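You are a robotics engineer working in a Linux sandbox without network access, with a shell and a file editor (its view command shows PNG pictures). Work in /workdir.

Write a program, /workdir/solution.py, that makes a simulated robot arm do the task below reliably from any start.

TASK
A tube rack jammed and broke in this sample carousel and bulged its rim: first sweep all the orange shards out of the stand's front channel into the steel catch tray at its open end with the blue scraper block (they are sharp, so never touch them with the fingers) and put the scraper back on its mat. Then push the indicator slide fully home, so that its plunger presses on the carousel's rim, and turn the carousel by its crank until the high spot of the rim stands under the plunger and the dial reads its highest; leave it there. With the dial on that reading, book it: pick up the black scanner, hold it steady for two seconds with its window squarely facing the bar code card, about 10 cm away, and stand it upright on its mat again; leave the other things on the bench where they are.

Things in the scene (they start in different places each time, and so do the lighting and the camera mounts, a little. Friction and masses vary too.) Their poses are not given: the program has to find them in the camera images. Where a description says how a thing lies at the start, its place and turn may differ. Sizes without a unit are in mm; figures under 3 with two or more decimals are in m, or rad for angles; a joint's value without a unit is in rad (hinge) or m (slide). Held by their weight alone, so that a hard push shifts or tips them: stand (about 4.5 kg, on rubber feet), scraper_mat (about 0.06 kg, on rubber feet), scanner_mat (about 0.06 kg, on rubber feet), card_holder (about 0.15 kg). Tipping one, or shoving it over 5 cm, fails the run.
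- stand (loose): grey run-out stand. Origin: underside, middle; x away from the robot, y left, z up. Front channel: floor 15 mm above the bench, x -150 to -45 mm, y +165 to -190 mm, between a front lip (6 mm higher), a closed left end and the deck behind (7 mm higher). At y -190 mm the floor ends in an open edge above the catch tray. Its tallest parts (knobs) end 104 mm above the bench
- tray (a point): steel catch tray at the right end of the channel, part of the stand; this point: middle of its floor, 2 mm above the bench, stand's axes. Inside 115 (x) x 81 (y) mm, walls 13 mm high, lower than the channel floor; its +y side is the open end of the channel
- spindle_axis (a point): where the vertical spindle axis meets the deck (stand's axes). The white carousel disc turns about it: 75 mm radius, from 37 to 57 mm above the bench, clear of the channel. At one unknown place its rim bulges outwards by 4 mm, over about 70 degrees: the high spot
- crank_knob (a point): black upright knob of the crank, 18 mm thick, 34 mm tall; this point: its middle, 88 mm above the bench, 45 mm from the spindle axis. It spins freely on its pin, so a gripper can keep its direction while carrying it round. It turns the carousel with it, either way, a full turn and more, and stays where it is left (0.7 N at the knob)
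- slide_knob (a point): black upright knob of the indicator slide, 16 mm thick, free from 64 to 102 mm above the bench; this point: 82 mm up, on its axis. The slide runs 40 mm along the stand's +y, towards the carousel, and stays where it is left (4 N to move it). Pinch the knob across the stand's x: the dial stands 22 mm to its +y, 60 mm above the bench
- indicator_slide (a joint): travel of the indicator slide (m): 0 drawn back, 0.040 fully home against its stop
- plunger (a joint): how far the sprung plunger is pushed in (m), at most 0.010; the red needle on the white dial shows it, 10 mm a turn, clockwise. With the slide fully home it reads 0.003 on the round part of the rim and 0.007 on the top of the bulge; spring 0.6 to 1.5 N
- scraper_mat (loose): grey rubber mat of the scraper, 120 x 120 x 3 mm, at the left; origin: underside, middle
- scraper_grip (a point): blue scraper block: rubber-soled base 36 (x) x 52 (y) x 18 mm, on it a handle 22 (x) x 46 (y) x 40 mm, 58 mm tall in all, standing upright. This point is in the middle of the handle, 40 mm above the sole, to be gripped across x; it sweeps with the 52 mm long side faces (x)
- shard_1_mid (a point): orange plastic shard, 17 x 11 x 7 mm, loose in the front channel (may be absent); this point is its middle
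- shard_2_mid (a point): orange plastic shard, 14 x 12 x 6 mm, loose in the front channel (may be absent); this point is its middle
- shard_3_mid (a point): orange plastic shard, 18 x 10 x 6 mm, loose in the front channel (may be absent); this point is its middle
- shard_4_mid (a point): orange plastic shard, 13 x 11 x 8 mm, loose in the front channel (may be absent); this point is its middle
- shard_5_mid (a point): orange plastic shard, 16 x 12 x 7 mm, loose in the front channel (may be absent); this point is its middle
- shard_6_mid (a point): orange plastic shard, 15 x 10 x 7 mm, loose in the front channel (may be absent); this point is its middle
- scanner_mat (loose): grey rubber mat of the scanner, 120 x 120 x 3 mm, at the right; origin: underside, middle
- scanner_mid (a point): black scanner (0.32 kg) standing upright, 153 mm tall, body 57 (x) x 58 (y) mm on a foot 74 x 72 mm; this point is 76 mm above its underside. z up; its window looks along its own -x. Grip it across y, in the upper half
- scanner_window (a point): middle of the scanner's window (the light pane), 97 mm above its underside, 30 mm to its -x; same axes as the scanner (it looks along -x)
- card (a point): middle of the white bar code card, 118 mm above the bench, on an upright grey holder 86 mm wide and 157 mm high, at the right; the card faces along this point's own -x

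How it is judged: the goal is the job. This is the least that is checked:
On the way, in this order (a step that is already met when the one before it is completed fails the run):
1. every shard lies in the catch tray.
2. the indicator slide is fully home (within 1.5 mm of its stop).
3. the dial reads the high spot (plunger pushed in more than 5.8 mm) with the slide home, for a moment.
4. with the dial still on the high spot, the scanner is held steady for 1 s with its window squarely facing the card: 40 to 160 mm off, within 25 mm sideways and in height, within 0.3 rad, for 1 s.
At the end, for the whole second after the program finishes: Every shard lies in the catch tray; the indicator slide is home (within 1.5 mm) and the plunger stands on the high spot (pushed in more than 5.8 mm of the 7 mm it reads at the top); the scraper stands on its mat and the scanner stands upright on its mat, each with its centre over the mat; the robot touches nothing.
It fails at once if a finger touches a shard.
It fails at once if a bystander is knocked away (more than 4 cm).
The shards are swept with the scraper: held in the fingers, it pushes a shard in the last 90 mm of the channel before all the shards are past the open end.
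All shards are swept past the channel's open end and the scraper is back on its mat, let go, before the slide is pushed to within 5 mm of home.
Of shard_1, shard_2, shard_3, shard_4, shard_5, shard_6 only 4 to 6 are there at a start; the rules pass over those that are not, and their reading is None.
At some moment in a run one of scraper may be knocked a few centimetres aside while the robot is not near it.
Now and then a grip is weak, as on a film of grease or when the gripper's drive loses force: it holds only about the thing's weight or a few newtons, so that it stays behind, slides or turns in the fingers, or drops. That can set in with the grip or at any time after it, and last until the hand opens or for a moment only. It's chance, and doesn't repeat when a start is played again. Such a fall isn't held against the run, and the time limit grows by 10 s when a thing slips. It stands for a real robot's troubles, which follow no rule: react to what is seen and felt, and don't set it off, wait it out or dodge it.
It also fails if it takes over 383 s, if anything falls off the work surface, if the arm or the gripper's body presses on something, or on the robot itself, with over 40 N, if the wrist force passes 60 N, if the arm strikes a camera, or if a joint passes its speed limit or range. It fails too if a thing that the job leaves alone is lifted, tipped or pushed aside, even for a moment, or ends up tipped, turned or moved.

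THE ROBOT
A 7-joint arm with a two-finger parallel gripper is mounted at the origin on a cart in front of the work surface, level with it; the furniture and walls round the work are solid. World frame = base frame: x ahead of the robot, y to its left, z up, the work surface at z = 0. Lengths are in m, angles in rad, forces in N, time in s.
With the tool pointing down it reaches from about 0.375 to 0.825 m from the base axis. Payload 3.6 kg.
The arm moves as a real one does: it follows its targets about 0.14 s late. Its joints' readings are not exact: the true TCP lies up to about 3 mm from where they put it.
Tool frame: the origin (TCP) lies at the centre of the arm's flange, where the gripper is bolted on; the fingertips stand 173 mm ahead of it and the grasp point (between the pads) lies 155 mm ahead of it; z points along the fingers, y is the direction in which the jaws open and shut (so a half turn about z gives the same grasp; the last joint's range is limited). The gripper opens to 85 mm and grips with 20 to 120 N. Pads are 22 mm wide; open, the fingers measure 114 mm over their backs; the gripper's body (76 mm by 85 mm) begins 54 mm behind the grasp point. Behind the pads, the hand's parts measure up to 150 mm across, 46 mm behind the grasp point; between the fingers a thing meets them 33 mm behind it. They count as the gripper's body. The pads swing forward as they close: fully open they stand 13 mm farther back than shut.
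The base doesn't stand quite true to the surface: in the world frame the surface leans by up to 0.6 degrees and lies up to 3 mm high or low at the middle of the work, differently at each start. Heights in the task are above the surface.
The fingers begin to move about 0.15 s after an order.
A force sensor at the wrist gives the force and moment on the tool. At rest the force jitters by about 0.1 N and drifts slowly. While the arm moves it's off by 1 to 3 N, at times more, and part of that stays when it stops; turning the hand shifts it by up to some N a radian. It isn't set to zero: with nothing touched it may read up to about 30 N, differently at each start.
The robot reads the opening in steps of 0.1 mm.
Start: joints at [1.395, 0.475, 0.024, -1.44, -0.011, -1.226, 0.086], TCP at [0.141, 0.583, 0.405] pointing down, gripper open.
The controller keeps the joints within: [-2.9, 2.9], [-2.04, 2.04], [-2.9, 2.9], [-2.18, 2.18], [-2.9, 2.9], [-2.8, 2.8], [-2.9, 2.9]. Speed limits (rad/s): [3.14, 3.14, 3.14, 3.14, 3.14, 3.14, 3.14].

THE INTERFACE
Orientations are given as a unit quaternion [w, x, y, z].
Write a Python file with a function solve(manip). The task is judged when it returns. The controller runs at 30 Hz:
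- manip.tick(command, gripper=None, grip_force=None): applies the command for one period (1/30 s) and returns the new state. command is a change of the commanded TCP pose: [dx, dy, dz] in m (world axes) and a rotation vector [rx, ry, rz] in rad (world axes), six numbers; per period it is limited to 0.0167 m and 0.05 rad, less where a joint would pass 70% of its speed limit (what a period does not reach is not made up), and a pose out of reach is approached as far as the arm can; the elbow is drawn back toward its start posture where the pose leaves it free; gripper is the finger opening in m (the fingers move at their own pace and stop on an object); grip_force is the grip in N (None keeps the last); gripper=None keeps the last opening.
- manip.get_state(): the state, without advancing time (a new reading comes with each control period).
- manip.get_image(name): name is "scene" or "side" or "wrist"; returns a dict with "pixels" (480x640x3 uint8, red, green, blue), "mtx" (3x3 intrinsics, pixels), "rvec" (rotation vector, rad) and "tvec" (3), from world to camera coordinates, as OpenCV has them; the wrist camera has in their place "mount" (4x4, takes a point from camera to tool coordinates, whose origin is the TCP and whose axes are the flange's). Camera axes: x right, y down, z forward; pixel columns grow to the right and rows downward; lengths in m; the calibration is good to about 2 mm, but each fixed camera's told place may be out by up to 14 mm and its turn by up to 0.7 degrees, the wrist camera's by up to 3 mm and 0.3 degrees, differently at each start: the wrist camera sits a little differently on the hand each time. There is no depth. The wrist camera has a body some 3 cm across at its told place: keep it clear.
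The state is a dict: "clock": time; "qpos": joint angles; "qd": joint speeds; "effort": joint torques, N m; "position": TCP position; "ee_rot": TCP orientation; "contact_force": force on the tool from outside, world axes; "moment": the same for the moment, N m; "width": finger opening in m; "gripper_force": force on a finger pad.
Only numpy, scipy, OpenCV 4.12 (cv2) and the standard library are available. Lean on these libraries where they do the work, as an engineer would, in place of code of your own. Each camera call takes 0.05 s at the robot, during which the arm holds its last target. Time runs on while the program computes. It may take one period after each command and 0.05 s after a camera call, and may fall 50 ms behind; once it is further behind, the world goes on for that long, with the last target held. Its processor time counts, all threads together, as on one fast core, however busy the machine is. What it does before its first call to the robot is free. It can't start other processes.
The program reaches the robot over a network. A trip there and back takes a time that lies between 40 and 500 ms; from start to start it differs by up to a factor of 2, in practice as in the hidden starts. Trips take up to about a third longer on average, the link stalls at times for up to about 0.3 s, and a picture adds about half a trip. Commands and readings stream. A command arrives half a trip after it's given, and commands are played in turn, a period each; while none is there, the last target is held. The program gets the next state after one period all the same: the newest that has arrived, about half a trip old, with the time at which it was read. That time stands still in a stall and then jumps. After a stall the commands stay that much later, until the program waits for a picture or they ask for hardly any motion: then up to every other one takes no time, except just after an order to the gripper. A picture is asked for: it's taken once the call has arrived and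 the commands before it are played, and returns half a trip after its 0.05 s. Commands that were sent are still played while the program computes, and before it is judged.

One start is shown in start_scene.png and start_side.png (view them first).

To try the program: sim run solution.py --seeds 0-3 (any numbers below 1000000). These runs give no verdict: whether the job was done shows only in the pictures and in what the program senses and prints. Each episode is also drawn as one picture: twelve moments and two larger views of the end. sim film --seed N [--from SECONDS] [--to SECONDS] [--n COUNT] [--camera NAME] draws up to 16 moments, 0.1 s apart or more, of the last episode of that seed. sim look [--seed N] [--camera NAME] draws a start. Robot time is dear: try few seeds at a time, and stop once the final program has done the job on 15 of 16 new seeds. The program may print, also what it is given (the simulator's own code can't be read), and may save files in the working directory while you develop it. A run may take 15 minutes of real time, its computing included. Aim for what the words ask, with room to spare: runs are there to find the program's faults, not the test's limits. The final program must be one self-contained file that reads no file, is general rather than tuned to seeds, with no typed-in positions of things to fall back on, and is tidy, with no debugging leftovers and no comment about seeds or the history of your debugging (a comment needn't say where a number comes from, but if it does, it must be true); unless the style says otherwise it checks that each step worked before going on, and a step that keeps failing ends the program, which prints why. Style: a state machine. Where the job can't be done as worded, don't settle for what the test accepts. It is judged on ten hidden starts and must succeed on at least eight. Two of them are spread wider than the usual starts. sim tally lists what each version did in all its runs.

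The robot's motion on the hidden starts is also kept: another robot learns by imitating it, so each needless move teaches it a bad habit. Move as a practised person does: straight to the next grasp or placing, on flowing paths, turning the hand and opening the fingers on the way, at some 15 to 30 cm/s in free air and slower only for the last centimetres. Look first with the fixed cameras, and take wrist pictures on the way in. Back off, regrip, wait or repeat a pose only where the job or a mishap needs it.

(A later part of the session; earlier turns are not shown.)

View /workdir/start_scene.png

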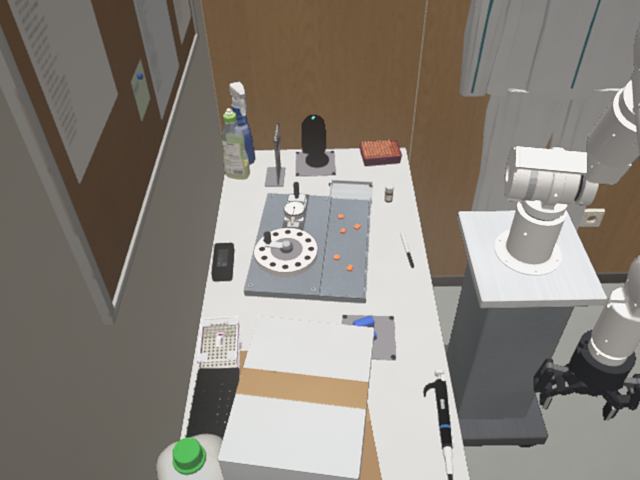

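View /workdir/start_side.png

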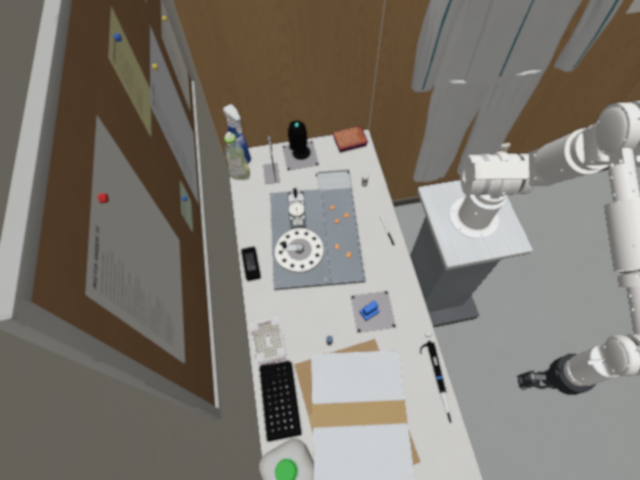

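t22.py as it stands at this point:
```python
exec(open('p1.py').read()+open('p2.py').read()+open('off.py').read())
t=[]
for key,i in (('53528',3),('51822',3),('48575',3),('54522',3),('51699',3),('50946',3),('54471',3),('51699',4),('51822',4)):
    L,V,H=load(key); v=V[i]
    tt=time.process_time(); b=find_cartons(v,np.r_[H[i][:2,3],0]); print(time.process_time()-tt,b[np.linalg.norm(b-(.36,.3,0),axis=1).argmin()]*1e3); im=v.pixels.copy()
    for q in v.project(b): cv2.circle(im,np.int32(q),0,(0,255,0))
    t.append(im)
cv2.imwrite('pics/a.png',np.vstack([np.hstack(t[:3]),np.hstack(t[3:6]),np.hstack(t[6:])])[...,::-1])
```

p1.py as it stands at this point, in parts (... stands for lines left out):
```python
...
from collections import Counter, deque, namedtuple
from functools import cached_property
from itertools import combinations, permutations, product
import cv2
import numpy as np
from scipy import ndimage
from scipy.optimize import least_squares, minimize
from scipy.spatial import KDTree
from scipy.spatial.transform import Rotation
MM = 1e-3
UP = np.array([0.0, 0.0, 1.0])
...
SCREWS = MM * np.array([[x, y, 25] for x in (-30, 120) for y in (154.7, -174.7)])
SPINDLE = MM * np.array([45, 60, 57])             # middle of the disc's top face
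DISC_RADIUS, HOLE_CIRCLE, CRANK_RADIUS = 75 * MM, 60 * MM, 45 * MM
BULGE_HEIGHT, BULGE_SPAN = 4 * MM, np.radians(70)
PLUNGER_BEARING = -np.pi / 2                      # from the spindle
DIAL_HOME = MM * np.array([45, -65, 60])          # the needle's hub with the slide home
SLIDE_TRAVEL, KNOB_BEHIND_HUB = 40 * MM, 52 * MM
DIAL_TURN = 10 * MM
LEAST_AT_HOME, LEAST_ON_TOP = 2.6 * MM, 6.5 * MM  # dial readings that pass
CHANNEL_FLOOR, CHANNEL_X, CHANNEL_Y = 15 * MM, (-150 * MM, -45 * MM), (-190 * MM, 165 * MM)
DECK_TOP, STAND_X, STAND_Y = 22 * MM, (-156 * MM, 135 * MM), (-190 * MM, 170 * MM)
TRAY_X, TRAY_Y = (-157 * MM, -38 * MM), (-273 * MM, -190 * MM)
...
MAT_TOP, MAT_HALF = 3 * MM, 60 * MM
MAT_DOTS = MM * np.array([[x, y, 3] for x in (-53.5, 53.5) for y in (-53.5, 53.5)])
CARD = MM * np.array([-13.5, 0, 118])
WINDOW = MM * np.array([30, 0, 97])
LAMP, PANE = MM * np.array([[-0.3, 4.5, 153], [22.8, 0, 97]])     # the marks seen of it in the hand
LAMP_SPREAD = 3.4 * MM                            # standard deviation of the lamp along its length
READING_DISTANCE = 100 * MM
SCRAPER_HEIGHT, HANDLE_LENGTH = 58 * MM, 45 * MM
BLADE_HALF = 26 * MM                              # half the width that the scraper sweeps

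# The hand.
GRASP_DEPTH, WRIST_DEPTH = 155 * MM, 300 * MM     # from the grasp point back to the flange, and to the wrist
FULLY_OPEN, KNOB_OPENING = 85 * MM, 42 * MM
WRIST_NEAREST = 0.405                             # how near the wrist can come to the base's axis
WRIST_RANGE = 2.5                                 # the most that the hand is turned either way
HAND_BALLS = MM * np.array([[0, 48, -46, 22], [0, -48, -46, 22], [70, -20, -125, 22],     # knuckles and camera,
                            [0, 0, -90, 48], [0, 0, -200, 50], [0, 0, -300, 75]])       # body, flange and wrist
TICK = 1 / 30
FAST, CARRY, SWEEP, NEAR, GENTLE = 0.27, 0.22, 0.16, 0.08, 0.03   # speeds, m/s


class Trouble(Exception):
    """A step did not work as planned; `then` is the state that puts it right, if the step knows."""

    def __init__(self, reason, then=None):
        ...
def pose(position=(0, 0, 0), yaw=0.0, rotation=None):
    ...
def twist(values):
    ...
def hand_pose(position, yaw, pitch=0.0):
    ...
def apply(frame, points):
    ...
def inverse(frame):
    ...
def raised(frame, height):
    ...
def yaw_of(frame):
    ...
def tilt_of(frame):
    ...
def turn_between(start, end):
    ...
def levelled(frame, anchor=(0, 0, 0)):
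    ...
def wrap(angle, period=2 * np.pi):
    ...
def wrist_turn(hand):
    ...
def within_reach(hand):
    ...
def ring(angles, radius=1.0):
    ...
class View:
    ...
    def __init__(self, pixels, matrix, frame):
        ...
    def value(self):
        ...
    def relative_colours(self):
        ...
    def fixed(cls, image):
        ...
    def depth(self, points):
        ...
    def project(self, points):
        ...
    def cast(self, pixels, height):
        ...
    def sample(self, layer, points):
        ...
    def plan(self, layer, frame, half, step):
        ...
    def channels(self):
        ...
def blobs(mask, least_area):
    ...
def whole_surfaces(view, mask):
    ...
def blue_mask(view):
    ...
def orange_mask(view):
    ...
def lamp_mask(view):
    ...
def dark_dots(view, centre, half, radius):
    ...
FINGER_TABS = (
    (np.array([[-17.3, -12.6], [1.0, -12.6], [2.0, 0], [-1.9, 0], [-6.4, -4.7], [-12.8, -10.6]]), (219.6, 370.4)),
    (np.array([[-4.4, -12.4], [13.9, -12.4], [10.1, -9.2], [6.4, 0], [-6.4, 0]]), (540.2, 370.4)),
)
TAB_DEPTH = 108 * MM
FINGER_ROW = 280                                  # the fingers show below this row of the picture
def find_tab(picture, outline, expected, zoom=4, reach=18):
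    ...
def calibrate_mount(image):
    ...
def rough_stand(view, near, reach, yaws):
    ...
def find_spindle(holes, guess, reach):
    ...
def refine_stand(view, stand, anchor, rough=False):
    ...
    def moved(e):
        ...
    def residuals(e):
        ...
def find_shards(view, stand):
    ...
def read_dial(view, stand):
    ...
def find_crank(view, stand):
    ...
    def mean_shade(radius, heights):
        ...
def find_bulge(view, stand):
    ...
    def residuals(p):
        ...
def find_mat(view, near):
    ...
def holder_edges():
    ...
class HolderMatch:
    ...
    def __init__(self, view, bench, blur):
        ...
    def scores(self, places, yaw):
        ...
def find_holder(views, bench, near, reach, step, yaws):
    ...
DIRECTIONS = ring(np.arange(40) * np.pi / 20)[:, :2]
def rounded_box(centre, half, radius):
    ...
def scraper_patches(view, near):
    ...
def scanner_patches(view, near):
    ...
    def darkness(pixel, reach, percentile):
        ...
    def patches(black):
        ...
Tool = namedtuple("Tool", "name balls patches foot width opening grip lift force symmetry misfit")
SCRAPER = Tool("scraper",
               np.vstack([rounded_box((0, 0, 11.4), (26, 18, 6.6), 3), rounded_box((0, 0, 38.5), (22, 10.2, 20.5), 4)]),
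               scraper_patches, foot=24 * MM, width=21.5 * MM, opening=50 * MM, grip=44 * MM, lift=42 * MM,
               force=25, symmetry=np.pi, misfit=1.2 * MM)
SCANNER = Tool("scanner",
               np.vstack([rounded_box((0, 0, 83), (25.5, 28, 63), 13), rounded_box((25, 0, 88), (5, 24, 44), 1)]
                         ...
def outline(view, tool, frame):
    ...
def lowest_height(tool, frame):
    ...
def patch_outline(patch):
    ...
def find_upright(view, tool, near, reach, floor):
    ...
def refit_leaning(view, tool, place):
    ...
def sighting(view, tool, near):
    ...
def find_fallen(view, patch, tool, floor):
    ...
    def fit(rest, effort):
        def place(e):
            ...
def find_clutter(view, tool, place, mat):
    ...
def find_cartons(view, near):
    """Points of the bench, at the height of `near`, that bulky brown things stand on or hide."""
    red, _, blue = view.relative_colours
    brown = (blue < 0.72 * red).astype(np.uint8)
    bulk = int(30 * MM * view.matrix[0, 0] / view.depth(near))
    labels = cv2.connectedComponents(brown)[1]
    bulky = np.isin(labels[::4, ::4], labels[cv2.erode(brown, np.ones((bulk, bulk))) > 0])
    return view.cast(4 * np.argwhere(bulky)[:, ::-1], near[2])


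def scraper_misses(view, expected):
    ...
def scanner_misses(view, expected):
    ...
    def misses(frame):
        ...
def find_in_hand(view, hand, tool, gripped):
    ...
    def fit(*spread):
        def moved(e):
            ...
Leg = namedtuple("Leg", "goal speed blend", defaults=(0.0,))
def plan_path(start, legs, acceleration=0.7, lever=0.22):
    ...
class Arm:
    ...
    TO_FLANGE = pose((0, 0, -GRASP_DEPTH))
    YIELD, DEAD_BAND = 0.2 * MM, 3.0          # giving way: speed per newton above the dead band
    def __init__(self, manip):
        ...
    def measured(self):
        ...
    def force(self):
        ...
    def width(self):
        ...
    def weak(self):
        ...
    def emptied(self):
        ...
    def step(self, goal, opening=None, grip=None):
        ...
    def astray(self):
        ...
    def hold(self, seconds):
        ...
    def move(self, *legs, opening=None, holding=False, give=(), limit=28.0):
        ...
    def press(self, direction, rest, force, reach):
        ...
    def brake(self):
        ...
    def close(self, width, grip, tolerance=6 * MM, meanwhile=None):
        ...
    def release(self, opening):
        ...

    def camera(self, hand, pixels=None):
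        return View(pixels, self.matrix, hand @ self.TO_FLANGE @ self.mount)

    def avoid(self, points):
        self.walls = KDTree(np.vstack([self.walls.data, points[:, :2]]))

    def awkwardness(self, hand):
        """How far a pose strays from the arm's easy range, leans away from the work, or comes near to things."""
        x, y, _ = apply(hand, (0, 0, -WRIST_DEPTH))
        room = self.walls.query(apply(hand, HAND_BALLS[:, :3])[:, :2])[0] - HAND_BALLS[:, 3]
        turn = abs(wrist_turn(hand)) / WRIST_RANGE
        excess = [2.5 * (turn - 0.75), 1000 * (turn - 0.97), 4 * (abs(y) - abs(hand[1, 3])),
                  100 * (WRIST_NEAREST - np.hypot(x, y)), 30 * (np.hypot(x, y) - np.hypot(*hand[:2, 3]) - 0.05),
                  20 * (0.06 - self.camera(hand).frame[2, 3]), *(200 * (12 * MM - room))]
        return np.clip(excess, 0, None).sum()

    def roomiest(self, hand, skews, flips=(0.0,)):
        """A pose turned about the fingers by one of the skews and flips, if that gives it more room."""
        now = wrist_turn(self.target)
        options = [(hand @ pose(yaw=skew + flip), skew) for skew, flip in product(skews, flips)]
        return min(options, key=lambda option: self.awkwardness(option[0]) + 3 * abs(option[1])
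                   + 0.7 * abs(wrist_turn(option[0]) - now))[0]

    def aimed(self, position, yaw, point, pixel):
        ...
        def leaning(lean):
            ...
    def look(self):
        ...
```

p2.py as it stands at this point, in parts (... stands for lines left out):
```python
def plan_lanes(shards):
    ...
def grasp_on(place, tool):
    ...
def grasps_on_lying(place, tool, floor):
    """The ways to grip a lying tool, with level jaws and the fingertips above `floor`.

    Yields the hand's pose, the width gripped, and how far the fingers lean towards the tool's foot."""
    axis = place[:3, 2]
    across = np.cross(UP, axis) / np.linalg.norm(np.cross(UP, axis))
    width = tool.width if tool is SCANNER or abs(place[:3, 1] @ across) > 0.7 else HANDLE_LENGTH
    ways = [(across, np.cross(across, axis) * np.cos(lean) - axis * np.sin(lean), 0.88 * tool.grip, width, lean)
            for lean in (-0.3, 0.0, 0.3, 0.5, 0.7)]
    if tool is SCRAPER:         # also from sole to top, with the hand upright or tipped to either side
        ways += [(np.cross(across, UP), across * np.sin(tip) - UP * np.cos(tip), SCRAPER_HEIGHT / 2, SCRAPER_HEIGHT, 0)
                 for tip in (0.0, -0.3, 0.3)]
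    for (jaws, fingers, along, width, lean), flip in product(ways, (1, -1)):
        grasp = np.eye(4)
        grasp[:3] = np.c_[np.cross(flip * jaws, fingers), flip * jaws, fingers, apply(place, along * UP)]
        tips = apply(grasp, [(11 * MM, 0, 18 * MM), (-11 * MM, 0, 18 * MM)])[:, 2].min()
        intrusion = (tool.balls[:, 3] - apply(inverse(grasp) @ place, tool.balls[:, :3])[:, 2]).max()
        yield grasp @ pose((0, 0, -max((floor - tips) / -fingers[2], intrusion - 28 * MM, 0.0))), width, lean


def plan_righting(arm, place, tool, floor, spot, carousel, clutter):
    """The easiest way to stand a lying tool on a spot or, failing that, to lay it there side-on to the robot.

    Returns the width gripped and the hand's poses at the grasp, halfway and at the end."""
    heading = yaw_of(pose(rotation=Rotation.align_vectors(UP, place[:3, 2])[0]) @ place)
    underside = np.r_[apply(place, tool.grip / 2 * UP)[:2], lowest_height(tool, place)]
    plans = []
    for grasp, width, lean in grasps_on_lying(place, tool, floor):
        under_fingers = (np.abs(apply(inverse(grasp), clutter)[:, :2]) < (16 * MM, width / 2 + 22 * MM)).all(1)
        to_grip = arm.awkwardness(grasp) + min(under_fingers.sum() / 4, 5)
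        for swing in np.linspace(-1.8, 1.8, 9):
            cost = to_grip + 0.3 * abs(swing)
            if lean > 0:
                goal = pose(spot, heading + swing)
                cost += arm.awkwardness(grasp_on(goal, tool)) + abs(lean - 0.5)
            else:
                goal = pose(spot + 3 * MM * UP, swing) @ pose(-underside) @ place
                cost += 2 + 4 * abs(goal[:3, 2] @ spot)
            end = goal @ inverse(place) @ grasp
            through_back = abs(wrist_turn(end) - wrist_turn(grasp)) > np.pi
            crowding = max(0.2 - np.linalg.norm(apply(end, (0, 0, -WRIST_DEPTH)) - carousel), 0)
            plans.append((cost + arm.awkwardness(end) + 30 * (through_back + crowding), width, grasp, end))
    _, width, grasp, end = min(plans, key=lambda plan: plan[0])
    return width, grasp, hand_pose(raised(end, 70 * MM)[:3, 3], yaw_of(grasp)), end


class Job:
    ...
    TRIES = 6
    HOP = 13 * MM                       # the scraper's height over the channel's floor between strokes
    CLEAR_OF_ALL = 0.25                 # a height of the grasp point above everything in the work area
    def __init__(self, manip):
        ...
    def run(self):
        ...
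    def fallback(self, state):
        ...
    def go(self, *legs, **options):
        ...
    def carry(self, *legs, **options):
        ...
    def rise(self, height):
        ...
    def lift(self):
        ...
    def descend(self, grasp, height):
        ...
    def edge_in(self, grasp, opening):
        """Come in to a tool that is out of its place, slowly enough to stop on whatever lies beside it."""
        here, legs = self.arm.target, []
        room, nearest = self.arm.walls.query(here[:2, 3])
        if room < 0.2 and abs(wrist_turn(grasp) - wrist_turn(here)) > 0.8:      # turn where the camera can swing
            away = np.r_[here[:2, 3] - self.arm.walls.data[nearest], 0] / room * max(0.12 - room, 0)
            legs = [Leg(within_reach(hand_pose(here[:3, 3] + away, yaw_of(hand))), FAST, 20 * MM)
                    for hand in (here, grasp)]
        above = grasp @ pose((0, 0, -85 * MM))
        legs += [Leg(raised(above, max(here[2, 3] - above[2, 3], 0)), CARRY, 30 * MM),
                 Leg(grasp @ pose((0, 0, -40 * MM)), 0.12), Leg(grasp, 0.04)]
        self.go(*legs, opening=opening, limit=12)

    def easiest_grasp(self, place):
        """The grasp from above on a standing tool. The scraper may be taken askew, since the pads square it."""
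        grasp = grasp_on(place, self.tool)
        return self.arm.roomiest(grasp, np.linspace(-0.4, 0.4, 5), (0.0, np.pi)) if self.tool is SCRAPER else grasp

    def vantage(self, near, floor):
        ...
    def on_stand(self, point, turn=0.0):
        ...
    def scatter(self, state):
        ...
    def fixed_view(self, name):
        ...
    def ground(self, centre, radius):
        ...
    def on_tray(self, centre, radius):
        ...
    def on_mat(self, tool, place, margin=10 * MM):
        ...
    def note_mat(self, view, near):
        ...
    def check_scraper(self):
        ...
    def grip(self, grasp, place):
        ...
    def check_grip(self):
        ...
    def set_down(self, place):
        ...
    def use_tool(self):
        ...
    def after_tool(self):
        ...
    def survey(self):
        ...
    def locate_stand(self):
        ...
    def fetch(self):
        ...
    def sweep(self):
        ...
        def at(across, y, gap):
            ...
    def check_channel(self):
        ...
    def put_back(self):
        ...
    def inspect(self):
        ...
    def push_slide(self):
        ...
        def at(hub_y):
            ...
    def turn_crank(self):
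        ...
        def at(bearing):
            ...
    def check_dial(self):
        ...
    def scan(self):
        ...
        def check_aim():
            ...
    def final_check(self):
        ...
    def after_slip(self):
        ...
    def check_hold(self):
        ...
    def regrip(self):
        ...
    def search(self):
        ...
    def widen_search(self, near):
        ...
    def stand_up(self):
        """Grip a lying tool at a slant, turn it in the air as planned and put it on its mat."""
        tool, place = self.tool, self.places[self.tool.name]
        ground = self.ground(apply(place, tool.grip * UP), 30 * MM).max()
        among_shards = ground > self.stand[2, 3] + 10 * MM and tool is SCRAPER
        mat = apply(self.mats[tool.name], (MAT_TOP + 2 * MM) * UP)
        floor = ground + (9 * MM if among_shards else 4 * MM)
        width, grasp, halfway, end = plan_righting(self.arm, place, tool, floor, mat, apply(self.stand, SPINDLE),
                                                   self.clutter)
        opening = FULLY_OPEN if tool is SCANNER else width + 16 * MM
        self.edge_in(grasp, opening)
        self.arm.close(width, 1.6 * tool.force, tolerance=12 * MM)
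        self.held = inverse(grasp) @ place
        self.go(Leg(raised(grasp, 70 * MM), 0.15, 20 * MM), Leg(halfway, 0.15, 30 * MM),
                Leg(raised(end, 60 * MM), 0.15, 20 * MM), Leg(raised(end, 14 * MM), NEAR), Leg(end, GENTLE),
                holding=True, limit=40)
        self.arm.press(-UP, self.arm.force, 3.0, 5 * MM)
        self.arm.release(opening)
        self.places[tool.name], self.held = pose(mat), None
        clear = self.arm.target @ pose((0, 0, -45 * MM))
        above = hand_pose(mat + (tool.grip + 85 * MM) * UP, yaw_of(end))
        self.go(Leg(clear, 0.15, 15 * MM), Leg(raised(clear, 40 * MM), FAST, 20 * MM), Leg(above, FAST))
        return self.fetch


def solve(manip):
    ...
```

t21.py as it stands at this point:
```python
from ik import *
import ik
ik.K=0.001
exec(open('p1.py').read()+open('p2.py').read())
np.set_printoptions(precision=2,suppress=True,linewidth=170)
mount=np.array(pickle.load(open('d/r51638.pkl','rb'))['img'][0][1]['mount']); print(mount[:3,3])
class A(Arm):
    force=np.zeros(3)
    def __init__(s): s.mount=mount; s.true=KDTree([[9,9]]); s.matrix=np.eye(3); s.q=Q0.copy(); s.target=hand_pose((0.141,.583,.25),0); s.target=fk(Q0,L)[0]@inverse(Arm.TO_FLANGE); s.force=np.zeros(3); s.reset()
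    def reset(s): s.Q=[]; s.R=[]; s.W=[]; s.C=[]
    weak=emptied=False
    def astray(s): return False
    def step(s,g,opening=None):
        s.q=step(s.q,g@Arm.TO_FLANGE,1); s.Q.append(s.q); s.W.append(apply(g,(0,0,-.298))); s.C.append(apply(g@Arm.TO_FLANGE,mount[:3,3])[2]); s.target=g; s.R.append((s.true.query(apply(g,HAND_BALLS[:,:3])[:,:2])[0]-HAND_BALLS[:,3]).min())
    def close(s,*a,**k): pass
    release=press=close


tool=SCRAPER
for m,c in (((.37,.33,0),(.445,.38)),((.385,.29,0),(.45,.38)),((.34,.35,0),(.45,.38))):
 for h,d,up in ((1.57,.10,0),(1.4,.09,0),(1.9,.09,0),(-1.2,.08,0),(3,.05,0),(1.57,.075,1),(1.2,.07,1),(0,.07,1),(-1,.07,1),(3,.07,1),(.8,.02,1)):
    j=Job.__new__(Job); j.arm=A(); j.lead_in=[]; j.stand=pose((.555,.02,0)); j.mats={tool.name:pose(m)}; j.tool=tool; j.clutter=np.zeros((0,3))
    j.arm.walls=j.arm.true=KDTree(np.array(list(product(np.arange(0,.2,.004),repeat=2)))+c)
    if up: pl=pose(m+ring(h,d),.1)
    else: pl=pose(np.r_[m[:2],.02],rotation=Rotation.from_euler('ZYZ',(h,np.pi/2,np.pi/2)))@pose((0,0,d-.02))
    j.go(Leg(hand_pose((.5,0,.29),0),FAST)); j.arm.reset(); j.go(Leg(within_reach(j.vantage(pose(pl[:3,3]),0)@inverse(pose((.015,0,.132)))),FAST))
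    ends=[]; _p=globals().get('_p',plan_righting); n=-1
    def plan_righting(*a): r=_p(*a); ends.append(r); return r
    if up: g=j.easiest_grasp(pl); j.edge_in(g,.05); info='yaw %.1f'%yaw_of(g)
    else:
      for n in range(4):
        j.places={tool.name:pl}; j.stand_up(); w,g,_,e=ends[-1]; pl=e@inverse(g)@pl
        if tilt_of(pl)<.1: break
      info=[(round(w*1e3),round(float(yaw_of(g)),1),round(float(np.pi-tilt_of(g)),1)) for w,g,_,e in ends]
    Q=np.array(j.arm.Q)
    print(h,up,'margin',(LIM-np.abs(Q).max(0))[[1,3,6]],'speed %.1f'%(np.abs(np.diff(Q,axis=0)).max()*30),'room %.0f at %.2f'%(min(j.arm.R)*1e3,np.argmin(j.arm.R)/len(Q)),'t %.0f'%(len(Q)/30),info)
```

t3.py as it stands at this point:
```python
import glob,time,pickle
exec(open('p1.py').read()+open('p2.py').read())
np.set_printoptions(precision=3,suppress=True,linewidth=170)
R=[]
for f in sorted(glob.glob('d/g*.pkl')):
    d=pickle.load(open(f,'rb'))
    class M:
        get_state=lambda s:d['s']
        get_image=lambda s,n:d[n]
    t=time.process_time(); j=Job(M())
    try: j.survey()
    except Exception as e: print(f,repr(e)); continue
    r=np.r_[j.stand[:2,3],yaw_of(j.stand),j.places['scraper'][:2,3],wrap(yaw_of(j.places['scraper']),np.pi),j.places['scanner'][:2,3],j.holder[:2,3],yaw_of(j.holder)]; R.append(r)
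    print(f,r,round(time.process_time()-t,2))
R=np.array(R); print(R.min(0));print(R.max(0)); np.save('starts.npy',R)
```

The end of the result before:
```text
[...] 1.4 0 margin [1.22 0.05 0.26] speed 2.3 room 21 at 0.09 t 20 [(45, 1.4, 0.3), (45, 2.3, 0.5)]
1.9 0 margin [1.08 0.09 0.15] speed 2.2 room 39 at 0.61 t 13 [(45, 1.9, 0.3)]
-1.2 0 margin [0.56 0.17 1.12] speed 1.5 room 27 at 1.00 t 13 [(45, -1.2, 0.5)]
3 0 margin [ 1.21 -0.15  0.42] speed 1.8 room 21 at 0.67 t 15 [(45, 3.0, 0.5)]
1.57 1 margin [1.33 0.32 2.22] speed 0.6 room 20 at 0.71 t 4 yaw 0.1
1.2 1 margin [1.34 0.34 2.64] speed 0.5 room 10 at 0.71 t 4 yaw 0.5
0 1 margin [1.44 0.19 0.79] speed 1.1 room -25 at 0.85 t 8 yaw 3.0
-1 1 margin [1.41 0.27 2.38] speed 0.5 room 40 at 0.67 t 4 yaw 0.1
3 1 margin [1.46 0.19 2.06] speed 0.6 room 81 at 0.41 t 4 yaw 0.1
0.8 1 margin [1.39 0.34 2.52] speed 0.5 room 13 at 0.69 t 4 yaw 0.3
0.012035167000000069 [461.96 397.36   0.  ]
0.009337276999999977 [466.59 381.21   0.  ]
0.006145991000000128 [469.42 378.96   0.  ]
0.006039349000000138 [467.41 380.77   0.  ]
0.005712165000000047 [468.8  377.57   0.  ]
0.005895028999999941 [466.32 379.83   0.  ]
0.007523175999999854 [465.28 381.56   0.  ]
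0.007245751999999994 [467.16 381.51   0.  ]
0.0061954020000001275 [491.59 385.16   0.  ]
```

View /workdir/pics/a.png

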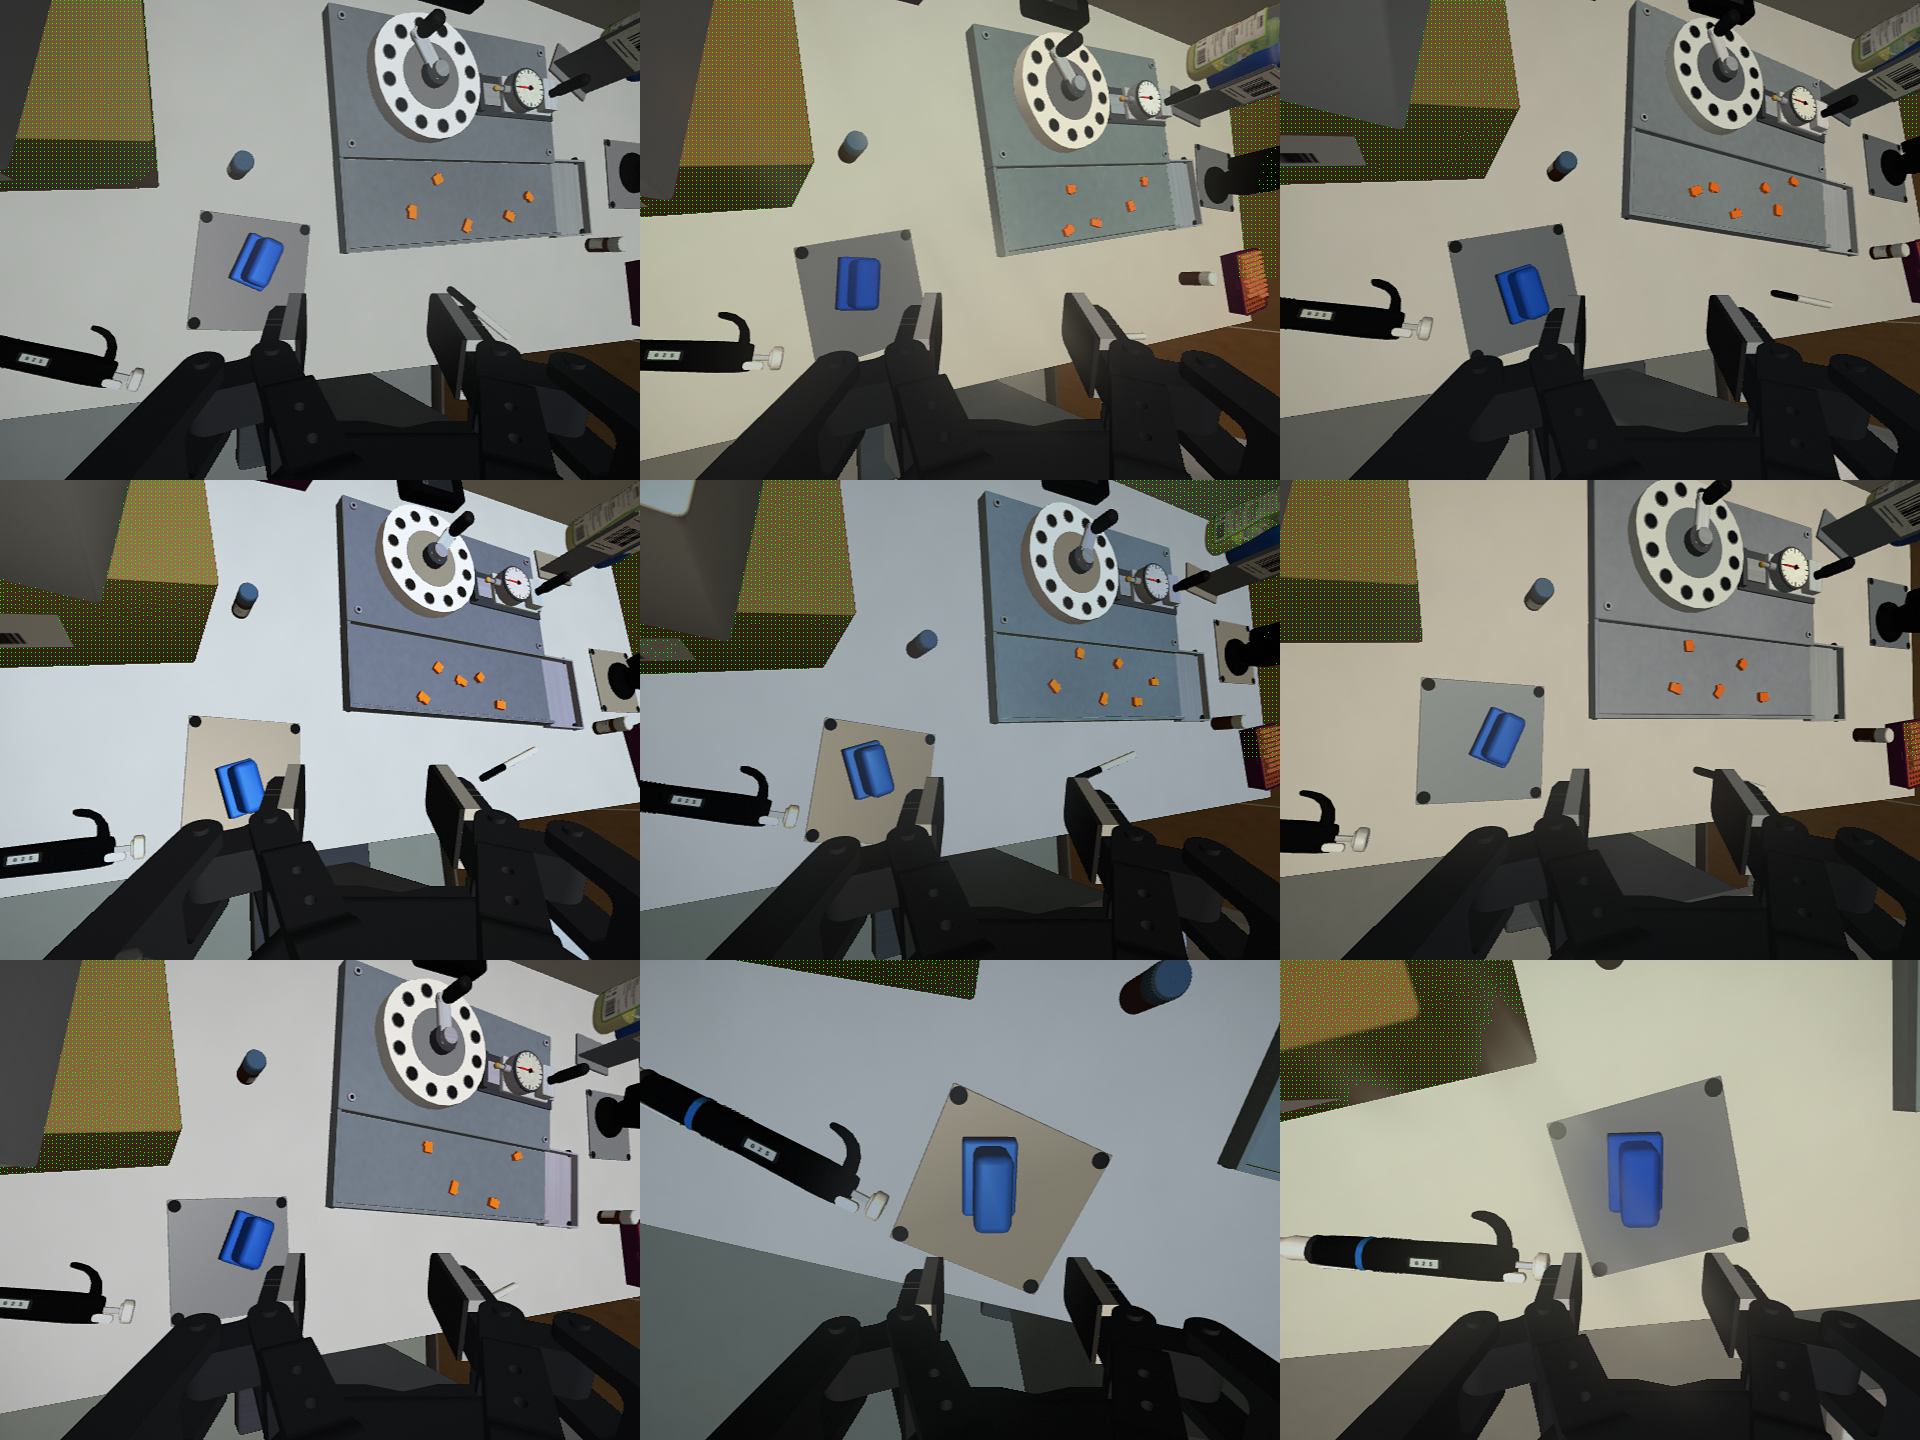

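```bash
cd /workdir && python3 - <<'E'
exec(open('p1.py').read()+open('off.py').read())
np.set_printoptions(precision=3)
Vs={k:load(k)[1] for k in ('48575','54522','51699','51822')}
def tri(obs):
    f=least_squares(lambda p:np.concatenate([v.project(p)-np.array(uv) for v,uv in obs]),[.45,.45,.1]); return f.x,np.abs(f.fun).max().round(1)
W=lambda k:Vs[k][3]
print('lower top corner',tri([(W('48575'),(240,106)),(W('54522'),(217,104)),(W('51699'),(216,132)),(W('51822'),(173,161))]))
print('upper bottom corner',tri([(W('48575'),(122,128)),(W('54522'),(100,122)),(W('51699'),(90,160)),(W('51822'),(35,203))]))
for z in (.2,.25,.3): print(z,W('51699').cast((48,33),z))
s=Vs['48575'][1]
for z in (.2,.25,.3): print(z,s.cast([(401,352),(312,353),(407,478)],z))
print(s.frame[:3,3])
E
```

```text
lower top corner (array([0.466, 0.38 , 0.163]), np.float64(4.5))
upper bottom corner (array([0.438, 0.445, 0.172]), np.float64(3.0))
0.2 [0.486 0.459 0.2  ]
0.25 [0.458 0.451 0.25 ]
0.3 [0.43  0.443 0.3  ]
0.2 [[0.395 0.415 0.2  ]
 [0.608 0.38  0.2  ]
 [0.451 0.675 0.2  ]]
0.25 [[0.406 0.426 0.25 ]
 [0.609 0.393 0.25 ]
 [0.459 0.674 0.25 ]]
0.3 [[0.417 0.437 0.3  ]
 [0.609 0.406 0.3  ]
 [0.467 0.673 0.3  ]]
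[0.619 0.648 1.241]
```

```bash
cd /workdir && python3 - <<'E'
def rep(s,a,b):
    assert s.count(a)==1,(a,s.count(a)); return s.replace(a,b)
s=open('p1.py').read()
s=rep(s,"brown = (blue < 0.72 * red).astype","brown = ((blue < 0.7 * red) & (blue < 0.4)).astype")
s=rep(s,"[0, 0, -300, 75]","[0, 0, -300, 65]")
s=rep(s,'''        room = self.walls.query(apply(hand, HAND_BALLS[:, :3])[:, :2])[0] - HAND_BALLS[:, 3]
''','''        room = self.walls.query(apply(hand, HAND_BALLS[:, :3])[:, :2])[0] - HAND_BALLS[:, 3]
        squeeze = np.clip(OVERHANG - room, 0, None) / (12 * MM)
''')
s=rep(s,''', *(200 * (12 * MM - room))]
        return np.clip(excess, 0, None).sum()''',''']
        return np.clip(excess, 0, None).sum() + squeeze @ squeeze''')
s=rep(s,"TICK = 1 / 30\n","OVERHANG = 30 * MM                                # room kept from a carton's foot, for what is stacked on it\nTICK = 1 / 30\n")
a=s.index("    def roomiest"); b=s.index("    def aimed")
s=s[:a]+'''    def roomiest(self, hand, skews, flips=(0.0,), tips=(0.0,)):
        """A pose turned about the fingers by a skew and a flip and tipped about the jaws, if that gives it room."""
        now, options = wrist_turn(self.target), []
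        for skew, flip, tip in product(skews, flips, tips):
            option = hand @ pose(rotation=Rotation.from_euler("ZY", [skew + flip, tip]))
            effort = 3 * abs(skew) + 5 * abs(tip) + 0.7 * abs(wrist_turn(option) - now)
            options.append((self.awkwardness(option) + effort, option))
        return min(options, key=lambda option: option[0])[1]

'''+s[b:]
open('p1.py','w').write(s)
s=open('p2.py').read()
s=rep(s,'''        return self.arm.roomiest(grasp, np.linspace(-0.4, 0.4, 5), (0.0, np.pi)) if self.tool is SCRAPER else grasp
''','''        if self.tool is not SCRAPER:
            return grasp
        tips = (0.0,) if self.lanes else (0.0, -0.3, 0.3)           # sweeping needs the hand upright
        return self.arm.roomiest(grasp, np.linspace(-0.4, 0.4, 5), (0.0, np.pi), tips)
''')
s=rep(s,"for tip in (0.0, -0.3, 0.3)]","for tip in (0.0, -0.4, 0.4)]")
open('p2.py','w').write(s)
s=open('t21.py').read()
s=s.replace("(s.true.query(apply(g,HAND_BALLS[:,:3])[:,:2])[0]-HAND_BALLS[:,3]).min()","(TRUE.query(apply(g,TB[:,:3]))[0]-TB[:,3]).min()")
s=s.replace("class A(Arm)","""def prism(c,yaw,z0,z1): return np.vstack([apply(pose((*c,0),yaw),np.array(list(product(np.arange(0,.2,.005),np.arange(0,.2,.005),np.arange(z0,z1,.008)))))])
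LOW=prism((.466,.38),.1,0,.166); TRUE=KDTree(np.vstack([LOW,prism((.43,.443),-.15,.168,.31)]))
TB=MM*np.array([[0,52,-46,18],[0,-52,-46,18],[70,-20,-125,16],[0,0,-90,44],[0,0,-150,44],[0,0,-200,45],[0,0,-250,50],[0,0,-300,60]])
class A(Arm)""")
s=s.replace("j.arm.walls=j.arm.true=KDTree(np.array(list(product(np.arange(0,.2,.004),repeat=2)))+c)","j.arm.walls=KDTree(LOW[LOW[:,2]==0,:2]); j.lanes=[]")
s=s.replace("((.37,.33,0),(.445,.38))","((.39,.33,0),0)").replace("info='yaw %.1f'%yaw_of(g)","""info='yaw %.1f tip %.1f'%(yaw_of(g),np.pi-tilt_of(g)); j.arm.measured=lambda:g; j.grip(g,pl); j.check_grip=lambda:(0,0); j.scanned=False; j.put_back(); j.go(Leg(hand_pose((.52,-.04,.26),.15),FAST))""")
open('t21.py','w').write(s)
E
python3 t21.py; python3 t22.py
```

```text
[ 0.07 -0.02  0.03]
1.57 0 margin [1.17 0.02 1.43] speed 1.5 room 0 at 0.19 t 29 [(58, -0.0, 0.4), (45, -1.1, 0.3), (45, -0.7, 0.0), (45, -0.7, 0.0)]
1.4 0 margin [1.28 0.01 0.86] speed 1.6 room 16 at 0.25 t 36 [(58, 3.0, 0.4), (45, 1.4, 0.3), (45, -0.8, 0.0), (45, -0.8, 0.0)]
1.9 0 margin [1.28 0.22 1.43] speed 1.1 room 8 at 0.16 t 30 [(45, 1.9, 0.0), (45, -0.8, 0.0), (45, -0.8, 0.0), (45, -0.8, 0.0)]
-1.2 0 margin [0.53 0.16 1.25] speed 1.5 room 26 at 0.59 t 13 [(45, -1.2, 0.5)]
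3 0 margin [1.29 0.25 1.84] speed 0.5 room 34 at 0.56 t 24 [(45, -0.1, 0.0), (45, -0.6, 0.0), (45, -0.6, 0.0), (45, -0.6, 0.0)]
0.018352652000000136 [483.15 380.56   0.  ]
0.009913016000000052 [466.59 381.21   0.  ]
0.006806252000000068 [469.42 378.96   0.  ]
0.0056864899999999885 [467.41 380.77   0.  ]
0.005613018000000025 [468.8  377.57   0.  ]
0.005583332000000052 [466.32 379.83   0.  ]
0.00562364999999998 [465.28 381.56   0.  ]
0.006121274999999926 [467.16 381.51   0.  ]
0.00558263300000017 [491.59 385.16   0.  ]
Traceback (most recent call last):
  File "/workdir/t21.py", line 32, in <module>
    if up: g=j.easiest_grasp(pl); j.edge_in(g,.05); info='yaw %.1f tip %.1f'%(yaw_of(g),np.pi-tilt_of(g)); j.arm.measured=lambda:g; j.grip(g,pl); j.check_grip=lambda:(0,0); j.scanned=False; j.put_back(); j.go(Leg(hand_pose((.52,-.04,.26),.15),FAST))
                                                                                                                                                                                              ~~~~~~~~~~^^
  File "<string>", line 1350, in put_back
  File "<string>", line 1201, in set_down
AttributeError: 'Job' object has no attribute 'places'. Did you mean: 'lanes'?
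```

```bash
cd /workdir && python3 - <<'E'
def rep(s,a,b):
    assert s.count(a)==1,(a,s.count(a)); return s.replace(a,b)
s=open('p2.py').read()
s=rep(s,"cost += 2 + 4 * abs(goal[:3, 2] @ spot)","cost += (20 if laid_there else 2) + 4 * abs(goal[:3, 2] @ spot)")
s=rep(s,"    plans = []\n","    laid_there = np.linalg.norm(underside - spot) < 15 * MM and abs(place[:3, 2] @ spot) < 0.25\n    plans = []\n")
s=rep(s,'''        mat = apply(self.mats[tool.name], (MAT_TOP + 2 * MM) * UP)
''','''        mat = apply(self.mats[tool.name], (MAT_TOP + 2 * MM) * UP)
        mat += self.arm.away_from_walls(mat, 0.13, 20 * MM)
''')
s=rep(s,'''        room, nearest = self.arm.walls.query(here[:2, 3])
        if room < 0.2 and abs(wrist_turn(grasp) - wrist_turn(here)) > 0.8:      # turn where the camera can swing
            away = np.r_[here[:2, 3] - self.arm.walls.data[nearest], 0] / room * max(0.12 - room, 0)
            legs = [Leg(within_reach(hand_pose(here[:3, 3] + away, yaw_of(hand))), FAST, 20 * MM)
                    for hand in (here, grasp)]
''','''        if abs(wrist_turn(grasp) - wrist_turn(here)) > 0.8:         # turn first, where the camera can swing
            spot = here[:3, 3] + self.arm.away_from_walls(here[:3, 3], 0.13, 60 * MM)
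            legs = [Leg(within_reach(hand_pose(spot, yaw_of(hand))), FAST, 20 * MM) for hand in (here, grasp)]
''')
s=s.replace("mat = apply(self.mats[tool.name], (MAT_TOP + 2 * MM) * UP)\n        mat += self.arm.away_from_walls(mat,","spot = apply(self.mats[tool.name], (MAT_TOP + 2 * MM) * UP)\n        spot += self.arm.away_from_walls(spot,").replace("tool, floor, mat, apply","tool, floor, spot, apply").replace("self.held = pose(mat), None","self.held = pose(spot), None").replace("hand_pose(mat + (tool.grip","hand_pose(spot + (tool.grip")
open('p2.py','w').write(s)
s=open('p1.py').read()
s=rep(s,'''    def awkwardness(self''','''    def away_from_walls(self, point, wanted, most):
        """The shift, of `most` at most, that brings a point `wanted` away from the nearest tall thing."""
        room, nearest = self.walls.query(point[:2])
        if not 0 < room < wanted:
            return np.zeros(3)
        return np.r_[point[:2] - self.walls.data[nearest], 0] / room * min(wanted - room, most)

    def awkwardness(self''')
open('p1.py','w').write(s)
E
sed -i 's/j.lanes=\[\]/j.lanes=[]; j.places={}/' t21.py; python3 t21.py
```

```text
[ 0.07 -0.02  0.03]
1.57 0 margin [1.17 0.1  0.42] speed 1.8 room 4 at 0.21 t 27 [(58, -0.0, 0.4), (45, 1.6, 0.3), (45, 2.0, 0.5)]
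1.4 0 margin [ 0.91 -0.04  0.85] speed 1.7 room 17 at 0.26 t 35 [(58, 3.0, 0.4), (45, 1.4, 0.3), (45, -0.8, 0.7)]
1.9 0 margin [0.91 0.17 1.04] speed 1.2 room 9 at 0.21 t 23 [(45, 1.9, 0.0), (45, -0.8, 0.7)]
-1.2 0 margin [0.54 0.12 1.24] speed 1.5 room 46 at 0.59 t 13 [(45, -1.2, 0.5)]
3 0 margin [ 1.08 -0.07 -0.03] speed 2.6 room 50 at 0.19 t 15 [(45, 3.0, 0.3)]
1.57 1 margin [1.3  0.17 2.12] speed 0.7 room 3 at 0.49 t 9 yaw 0.1 tip 0.3
1.2 1 margin [1.43 0.04 0.82] speed 1.1 room 18 at 0.62 t 14 yaw 3.0 tip 0.3
0 1 margin [1.35 0.14 1.9 ] speed 1.0 room 0 at 0.21 t 10 yaw 0.3 tip 0.3
-1 1 margin [1.33 0.36 2.15] speed 0.9 room 37 at 0.69 t 8 yaw 0.1 tip 0.0
3 1 margin [1.35 0.24 2.12] speed 0.7 room 37 at 0.70 t 9 yaw 0.1 tip 0.0
0.8 1 margin [1.35 0.17 1.99] speed 0.7 room 28 at 0.51 t 9 yaw 0.1 tip 0.3
1.57 0 margin [1.19 0.05 0.41] speed 1.8 room 23 at 0.17 t 27 [(58, -0.0, 0.4), (45, 1.1, 0.3), (45, 2.0, 0.5)]
1.4 0 margin [1.17 0.08 0.31] speed 2.0 room 24 at 0.17 t 27 [(58, -0.2, 0.4), (45, 1.4, 0.3), (45, 2.3, 0.5)]
1.9 0 margin [1.09 0.16 0.23] speed 1.9 room 25 at 0.35 t 13 [(45, 1.9, 0.3)]
-1.2 0 margin [0.64 0.3  0.97] speed 1.2 room 62 at 0.98 t 12 [(45, -1.2, 0.5)]
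3 0 margin [ 1.09  0.03 -0.  ] speed 2.5 room 54 at 0.65 t 21 [(45, -0.1, 0.0), (45, 2.1, 0.3)]
1.57 1 margin [1.34 0.09 2.17] speed 0.8 room 41 at 0.48 t 9 yaw 0.1 tip 0.3
1.2 1 margin [1.43 0.03 2.43] speed 0.7 room 29 at 0.49 t 9 yaw 0.5 tip 0.3
0 1 margin [1.33 0.29 2.48] speed 0.5 room 24 at 0.32 t 8 yaw 0.1 tip 0.0
-1 1 margin [1.4  0.29 2.53] speed 0.5 room 50 at 0.69 t 8 yaw 0.1 tip 0.0
3 1 margin [1.42 0.16 2.25] speed 0.6 room 50 at 0.70 t 8 yaw 0.1 tip 0.0
0.8 1 margin [1.38 0.29 2.39] speed 0.5 room 34 at 0.48 t 8 yaw 0.1 tip 0.0
1.57 0 margin [ 0.13 -0.05  1.57] speed 1.4 room 26 at 0.30 t 14 [(45, 1.6, 0.3)]
1.4 0 margin [1.22 0.05 0.26] speed 2.3 room 25 at 0.22 t 20 [(45, 1.4, 0.3), (45, 2.3, 0.5)]
1.9 0 margin [1.08 0.09 0.15] speed 2.2 room 48 at 0.58 t 13 [(45, 1.9, 0.3)]
-1.2 0 margin [0.56 0.17 1.12] speed 1.5 room 62 at 0.57 t 13 [(45, -1.2, 0.5)]
3 0 margin [ 1.21 -0.15  0.42] speed 1.8 room 52 at 0.75 t 15 [(45, 3.0, 0.5)]
1.57 1 margin [1.33 0.3  2.22] speed 0.6 room 7 at 0.54 t 9 yaw 0.1 tip 0.0
1.2 1 margin [1.3  0.13 2.08] speed 1.1 room 21 at 0.50 t 9 yaw 0.1 tip 0.3
0 1 margin [1.41 0.07 1.97] speed 1.0 room 24 at 0.20 t 10 yaw 0.5 tip 0.3
-1 1 margin [1.4  0.27 2.37] speed 0.6 room 44 at 0.68 t 8 yaw 0.1 tip 0.0
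3 1 margin [1.42 0.19 2.06] speed 0.6 room 44 at 0.69 t 9 yaw 0.1 tip 0.0
0.8 1 margin [1.37 0.3  2.35] speed 0.6 room 28 at 0.48 t 8 yaw 0.1 tip 0.0
```

```bash
cd /workdir && sed -i 's/^OVERHANG = 30/OVERHANG = 35/' p1.py && python3 t21.py | awk '{print $1,$2,$9,$10,$11,$12,$16,$17,$18,$19,$20,$21,$22,$23,$24}' | paste - - - | head -12; cat > t23.py <<'E'
exec(open('p1.py').read()+open('p2.py').read())
LOW=apply(pose((.466,.38,0),.1),np.array([(x,y,0) for x,y in product(np.arange(0,.2,.005),repeat=2)]))
class A(Arm):
    def __init__(s): s.mount=pose((.07,-.02,.03)); s.matrix=np.eye(3); s.walls=KDTree(LOW[:,:2])
for r in list(np.load('starts.npy')[:,3:6])+[(.40,.34,.6),(.37,.38,.3),(.42,.33,0),(.3,.27,.5)]:
    j=Job.__new__(Job); j.arm=A(); j.tool=SCRAPER; j.lanes=[1]; j.mats={}; pl=pose((*r[:2],0),r[2]); j.arm.target=hand_pose((*r[:2],.27),.15)
    v=j.vantage(pl,0); j.arm.target=v; g=j.easiest_grasp(pl); print(np.round(r,2),round(yaw_of(v)-r[2],2),round(yaw_of(g)-r[2],2),end=' | ')
E
python3 t23.py; cat p1.py p2.py > solution.py; awk 'length>120{print FILENAME":"FNR": "$0}' solution.py;python3 rp.py 0 51699 54522 50946
```

```text
[ 0.07             	1.57 0 room 4 at 0.19 -0.0, 0.4), (45, 1.6, 0.3), (45, -1.1, 0.7)] 	1.4 0 1.7 room 17 at [(58, 3.0, 0.4), (45, 1.4, 0.3), (45, -0.8, 0.7)]
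1.9 0 room 9 at 0.21 1.9, 0.0), (45, -0.8, 0.7)]    	-1.2 0 room 46 at 0.59 -1.2, 0.5)]       	3 0 room 41 at 0.39 -0.1, 0.0), (45, 2.1, 0.5)]    
1.57 1 room 3 at 0.50 0.1 tip 0.3      	1.2 1 room 18 at 0.62 3.0 tip 0.3      	0 1 1.0 room 0 at yaw 0.5 tip 0.3     
-1 1 room 37 at 0.69 0.1 tip 0.0      	3 1 room 37 at 0.70 0.1 tip 0.0      	0.8 1 room 31 at 0.21 0.5 tip 0.3      
1.57 0 room 23 at 0.17 -0.0, 0.4), (45, 1.1, 0.3), (45, 2.0, 0.5)] 	1.4 0 2.0 room 33 at [(58, 3.0, 0.4), (45, 1.4, 0.3), (45, 2.3, 0.5)]	1.9 0 room 25 at 0.35 1.9, 0.3)]       
-1.2 0 room 62 at 0.98 -1.2, 0.5)]       	3 0 speed 2.5 room 54 21 [(45, -0.1, 0.0), (45, 2.1, 0.3)]  	1.57 1 room 41 at 0.48 0.1 tip 0.3      
1.2 1 1.1 room 41 at yaw 3.0 tip 0.3     	0 1 room 30 at 0.32 0.3 tip 0.0      	-1 1 room 50 at 0.69 0.1 tip 0.0      
3 1 room 50 at 0.70 0.1 tip 0.0      	0.8 1 room 34 at 0.48 0.1 tip 0.0      	1.57 0 1.4 room 26 at [(45, 1.6, 0.3)]      
1.4 0 room 25 at 0.21 1.4, 0.3), (45, 2.3, 0.5)]    	1.9 0 room 48 at 0.58 1.9, 0.3)]       	-1.2 0 room 62 at 0.57 -1.2, 0.5)]       
3 0 1.8 room 52 at [(45, 3.0, 0.5)]      	1.57 1 room 7 at 0.54 0.1 tip 0.0      	1.2 1 room 21 at 0.50 0.1 tip 0.3      
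0 1 speed 1.1 room 24 14 yaw 3.0 tip 0.3    	-1 1 room 44 at 0.68 0.1 tip 0.0      	3 1 room 44 at 0.69 0.1 tip 0.0      
0.8 1 room 26 at 0.51 0.3 tip 0.0      		
[0.34 0.36 0.28] 0.0 0.0 | [0.33 0.31 0.15] 0.0 0.0 | [0.4  0.27 0.42] 0.0 0.0 | [ 0.36  0.33 -0.45] 0.0 0.0 | [0.37 0.32 0.42] 0.2 0.2 | [ 0.35  0.3  -0.14] 0.0 0.0 | [ 0.35  0.29 -0.02] 0.0 0.0 | [0.44 0.25 0.12] 0.0 0.0 | [0.41 0.28 0.51] -0.2 -0.2 | [0.33 0.31 0.24] 0.0 0.0 | [ 0.34  0.36 -0.69] -0.0 -0.0 | [ 0.43  0.27 -0.23] 0.0 0.0 | [0.41 0.28 0.45] 0.0 0.0 | [ 0.33  0.32 -0.  ] 0.0 0.0 | [ 0.36  0.29 -0.42] 0.0 0.0 | [ 0.35  0.29 -0.32] 0.0 0.0 | [ 0.37  0.31 -0.22] 0.0 0.0 | [ 0.38  0.25 -0.41] 0.0 0.0 | [ 0.4   0.32 -0.22] 0.0 0.0 | [ 0.39  0.26 -0.53] 0.0 0.0 | [ 0.37  0.28 -0.05] 0.0 0.0 | [ 0.4   0.32 -0.36] -0.0 0.0 | [0.33 0.34 0.24] 0.0 0.0 | [0.34 0.31 0.36] 0.0 0.0 | [0.4  0.34 0.6 ] 0.6 0.4 | [0.37 0.38 0.3 ] 0.4 0.4 | [0.42 0.33 0.  ] -0.2 -0.2 | [0.3  0.27 0.5 ] 0.0 -0.0 | 51699 37 []
54522 41 ['the scraper does not stand on its mat']
50946 35 ['the dial is not on the high spot', 'the dial is not on the high spot']
```

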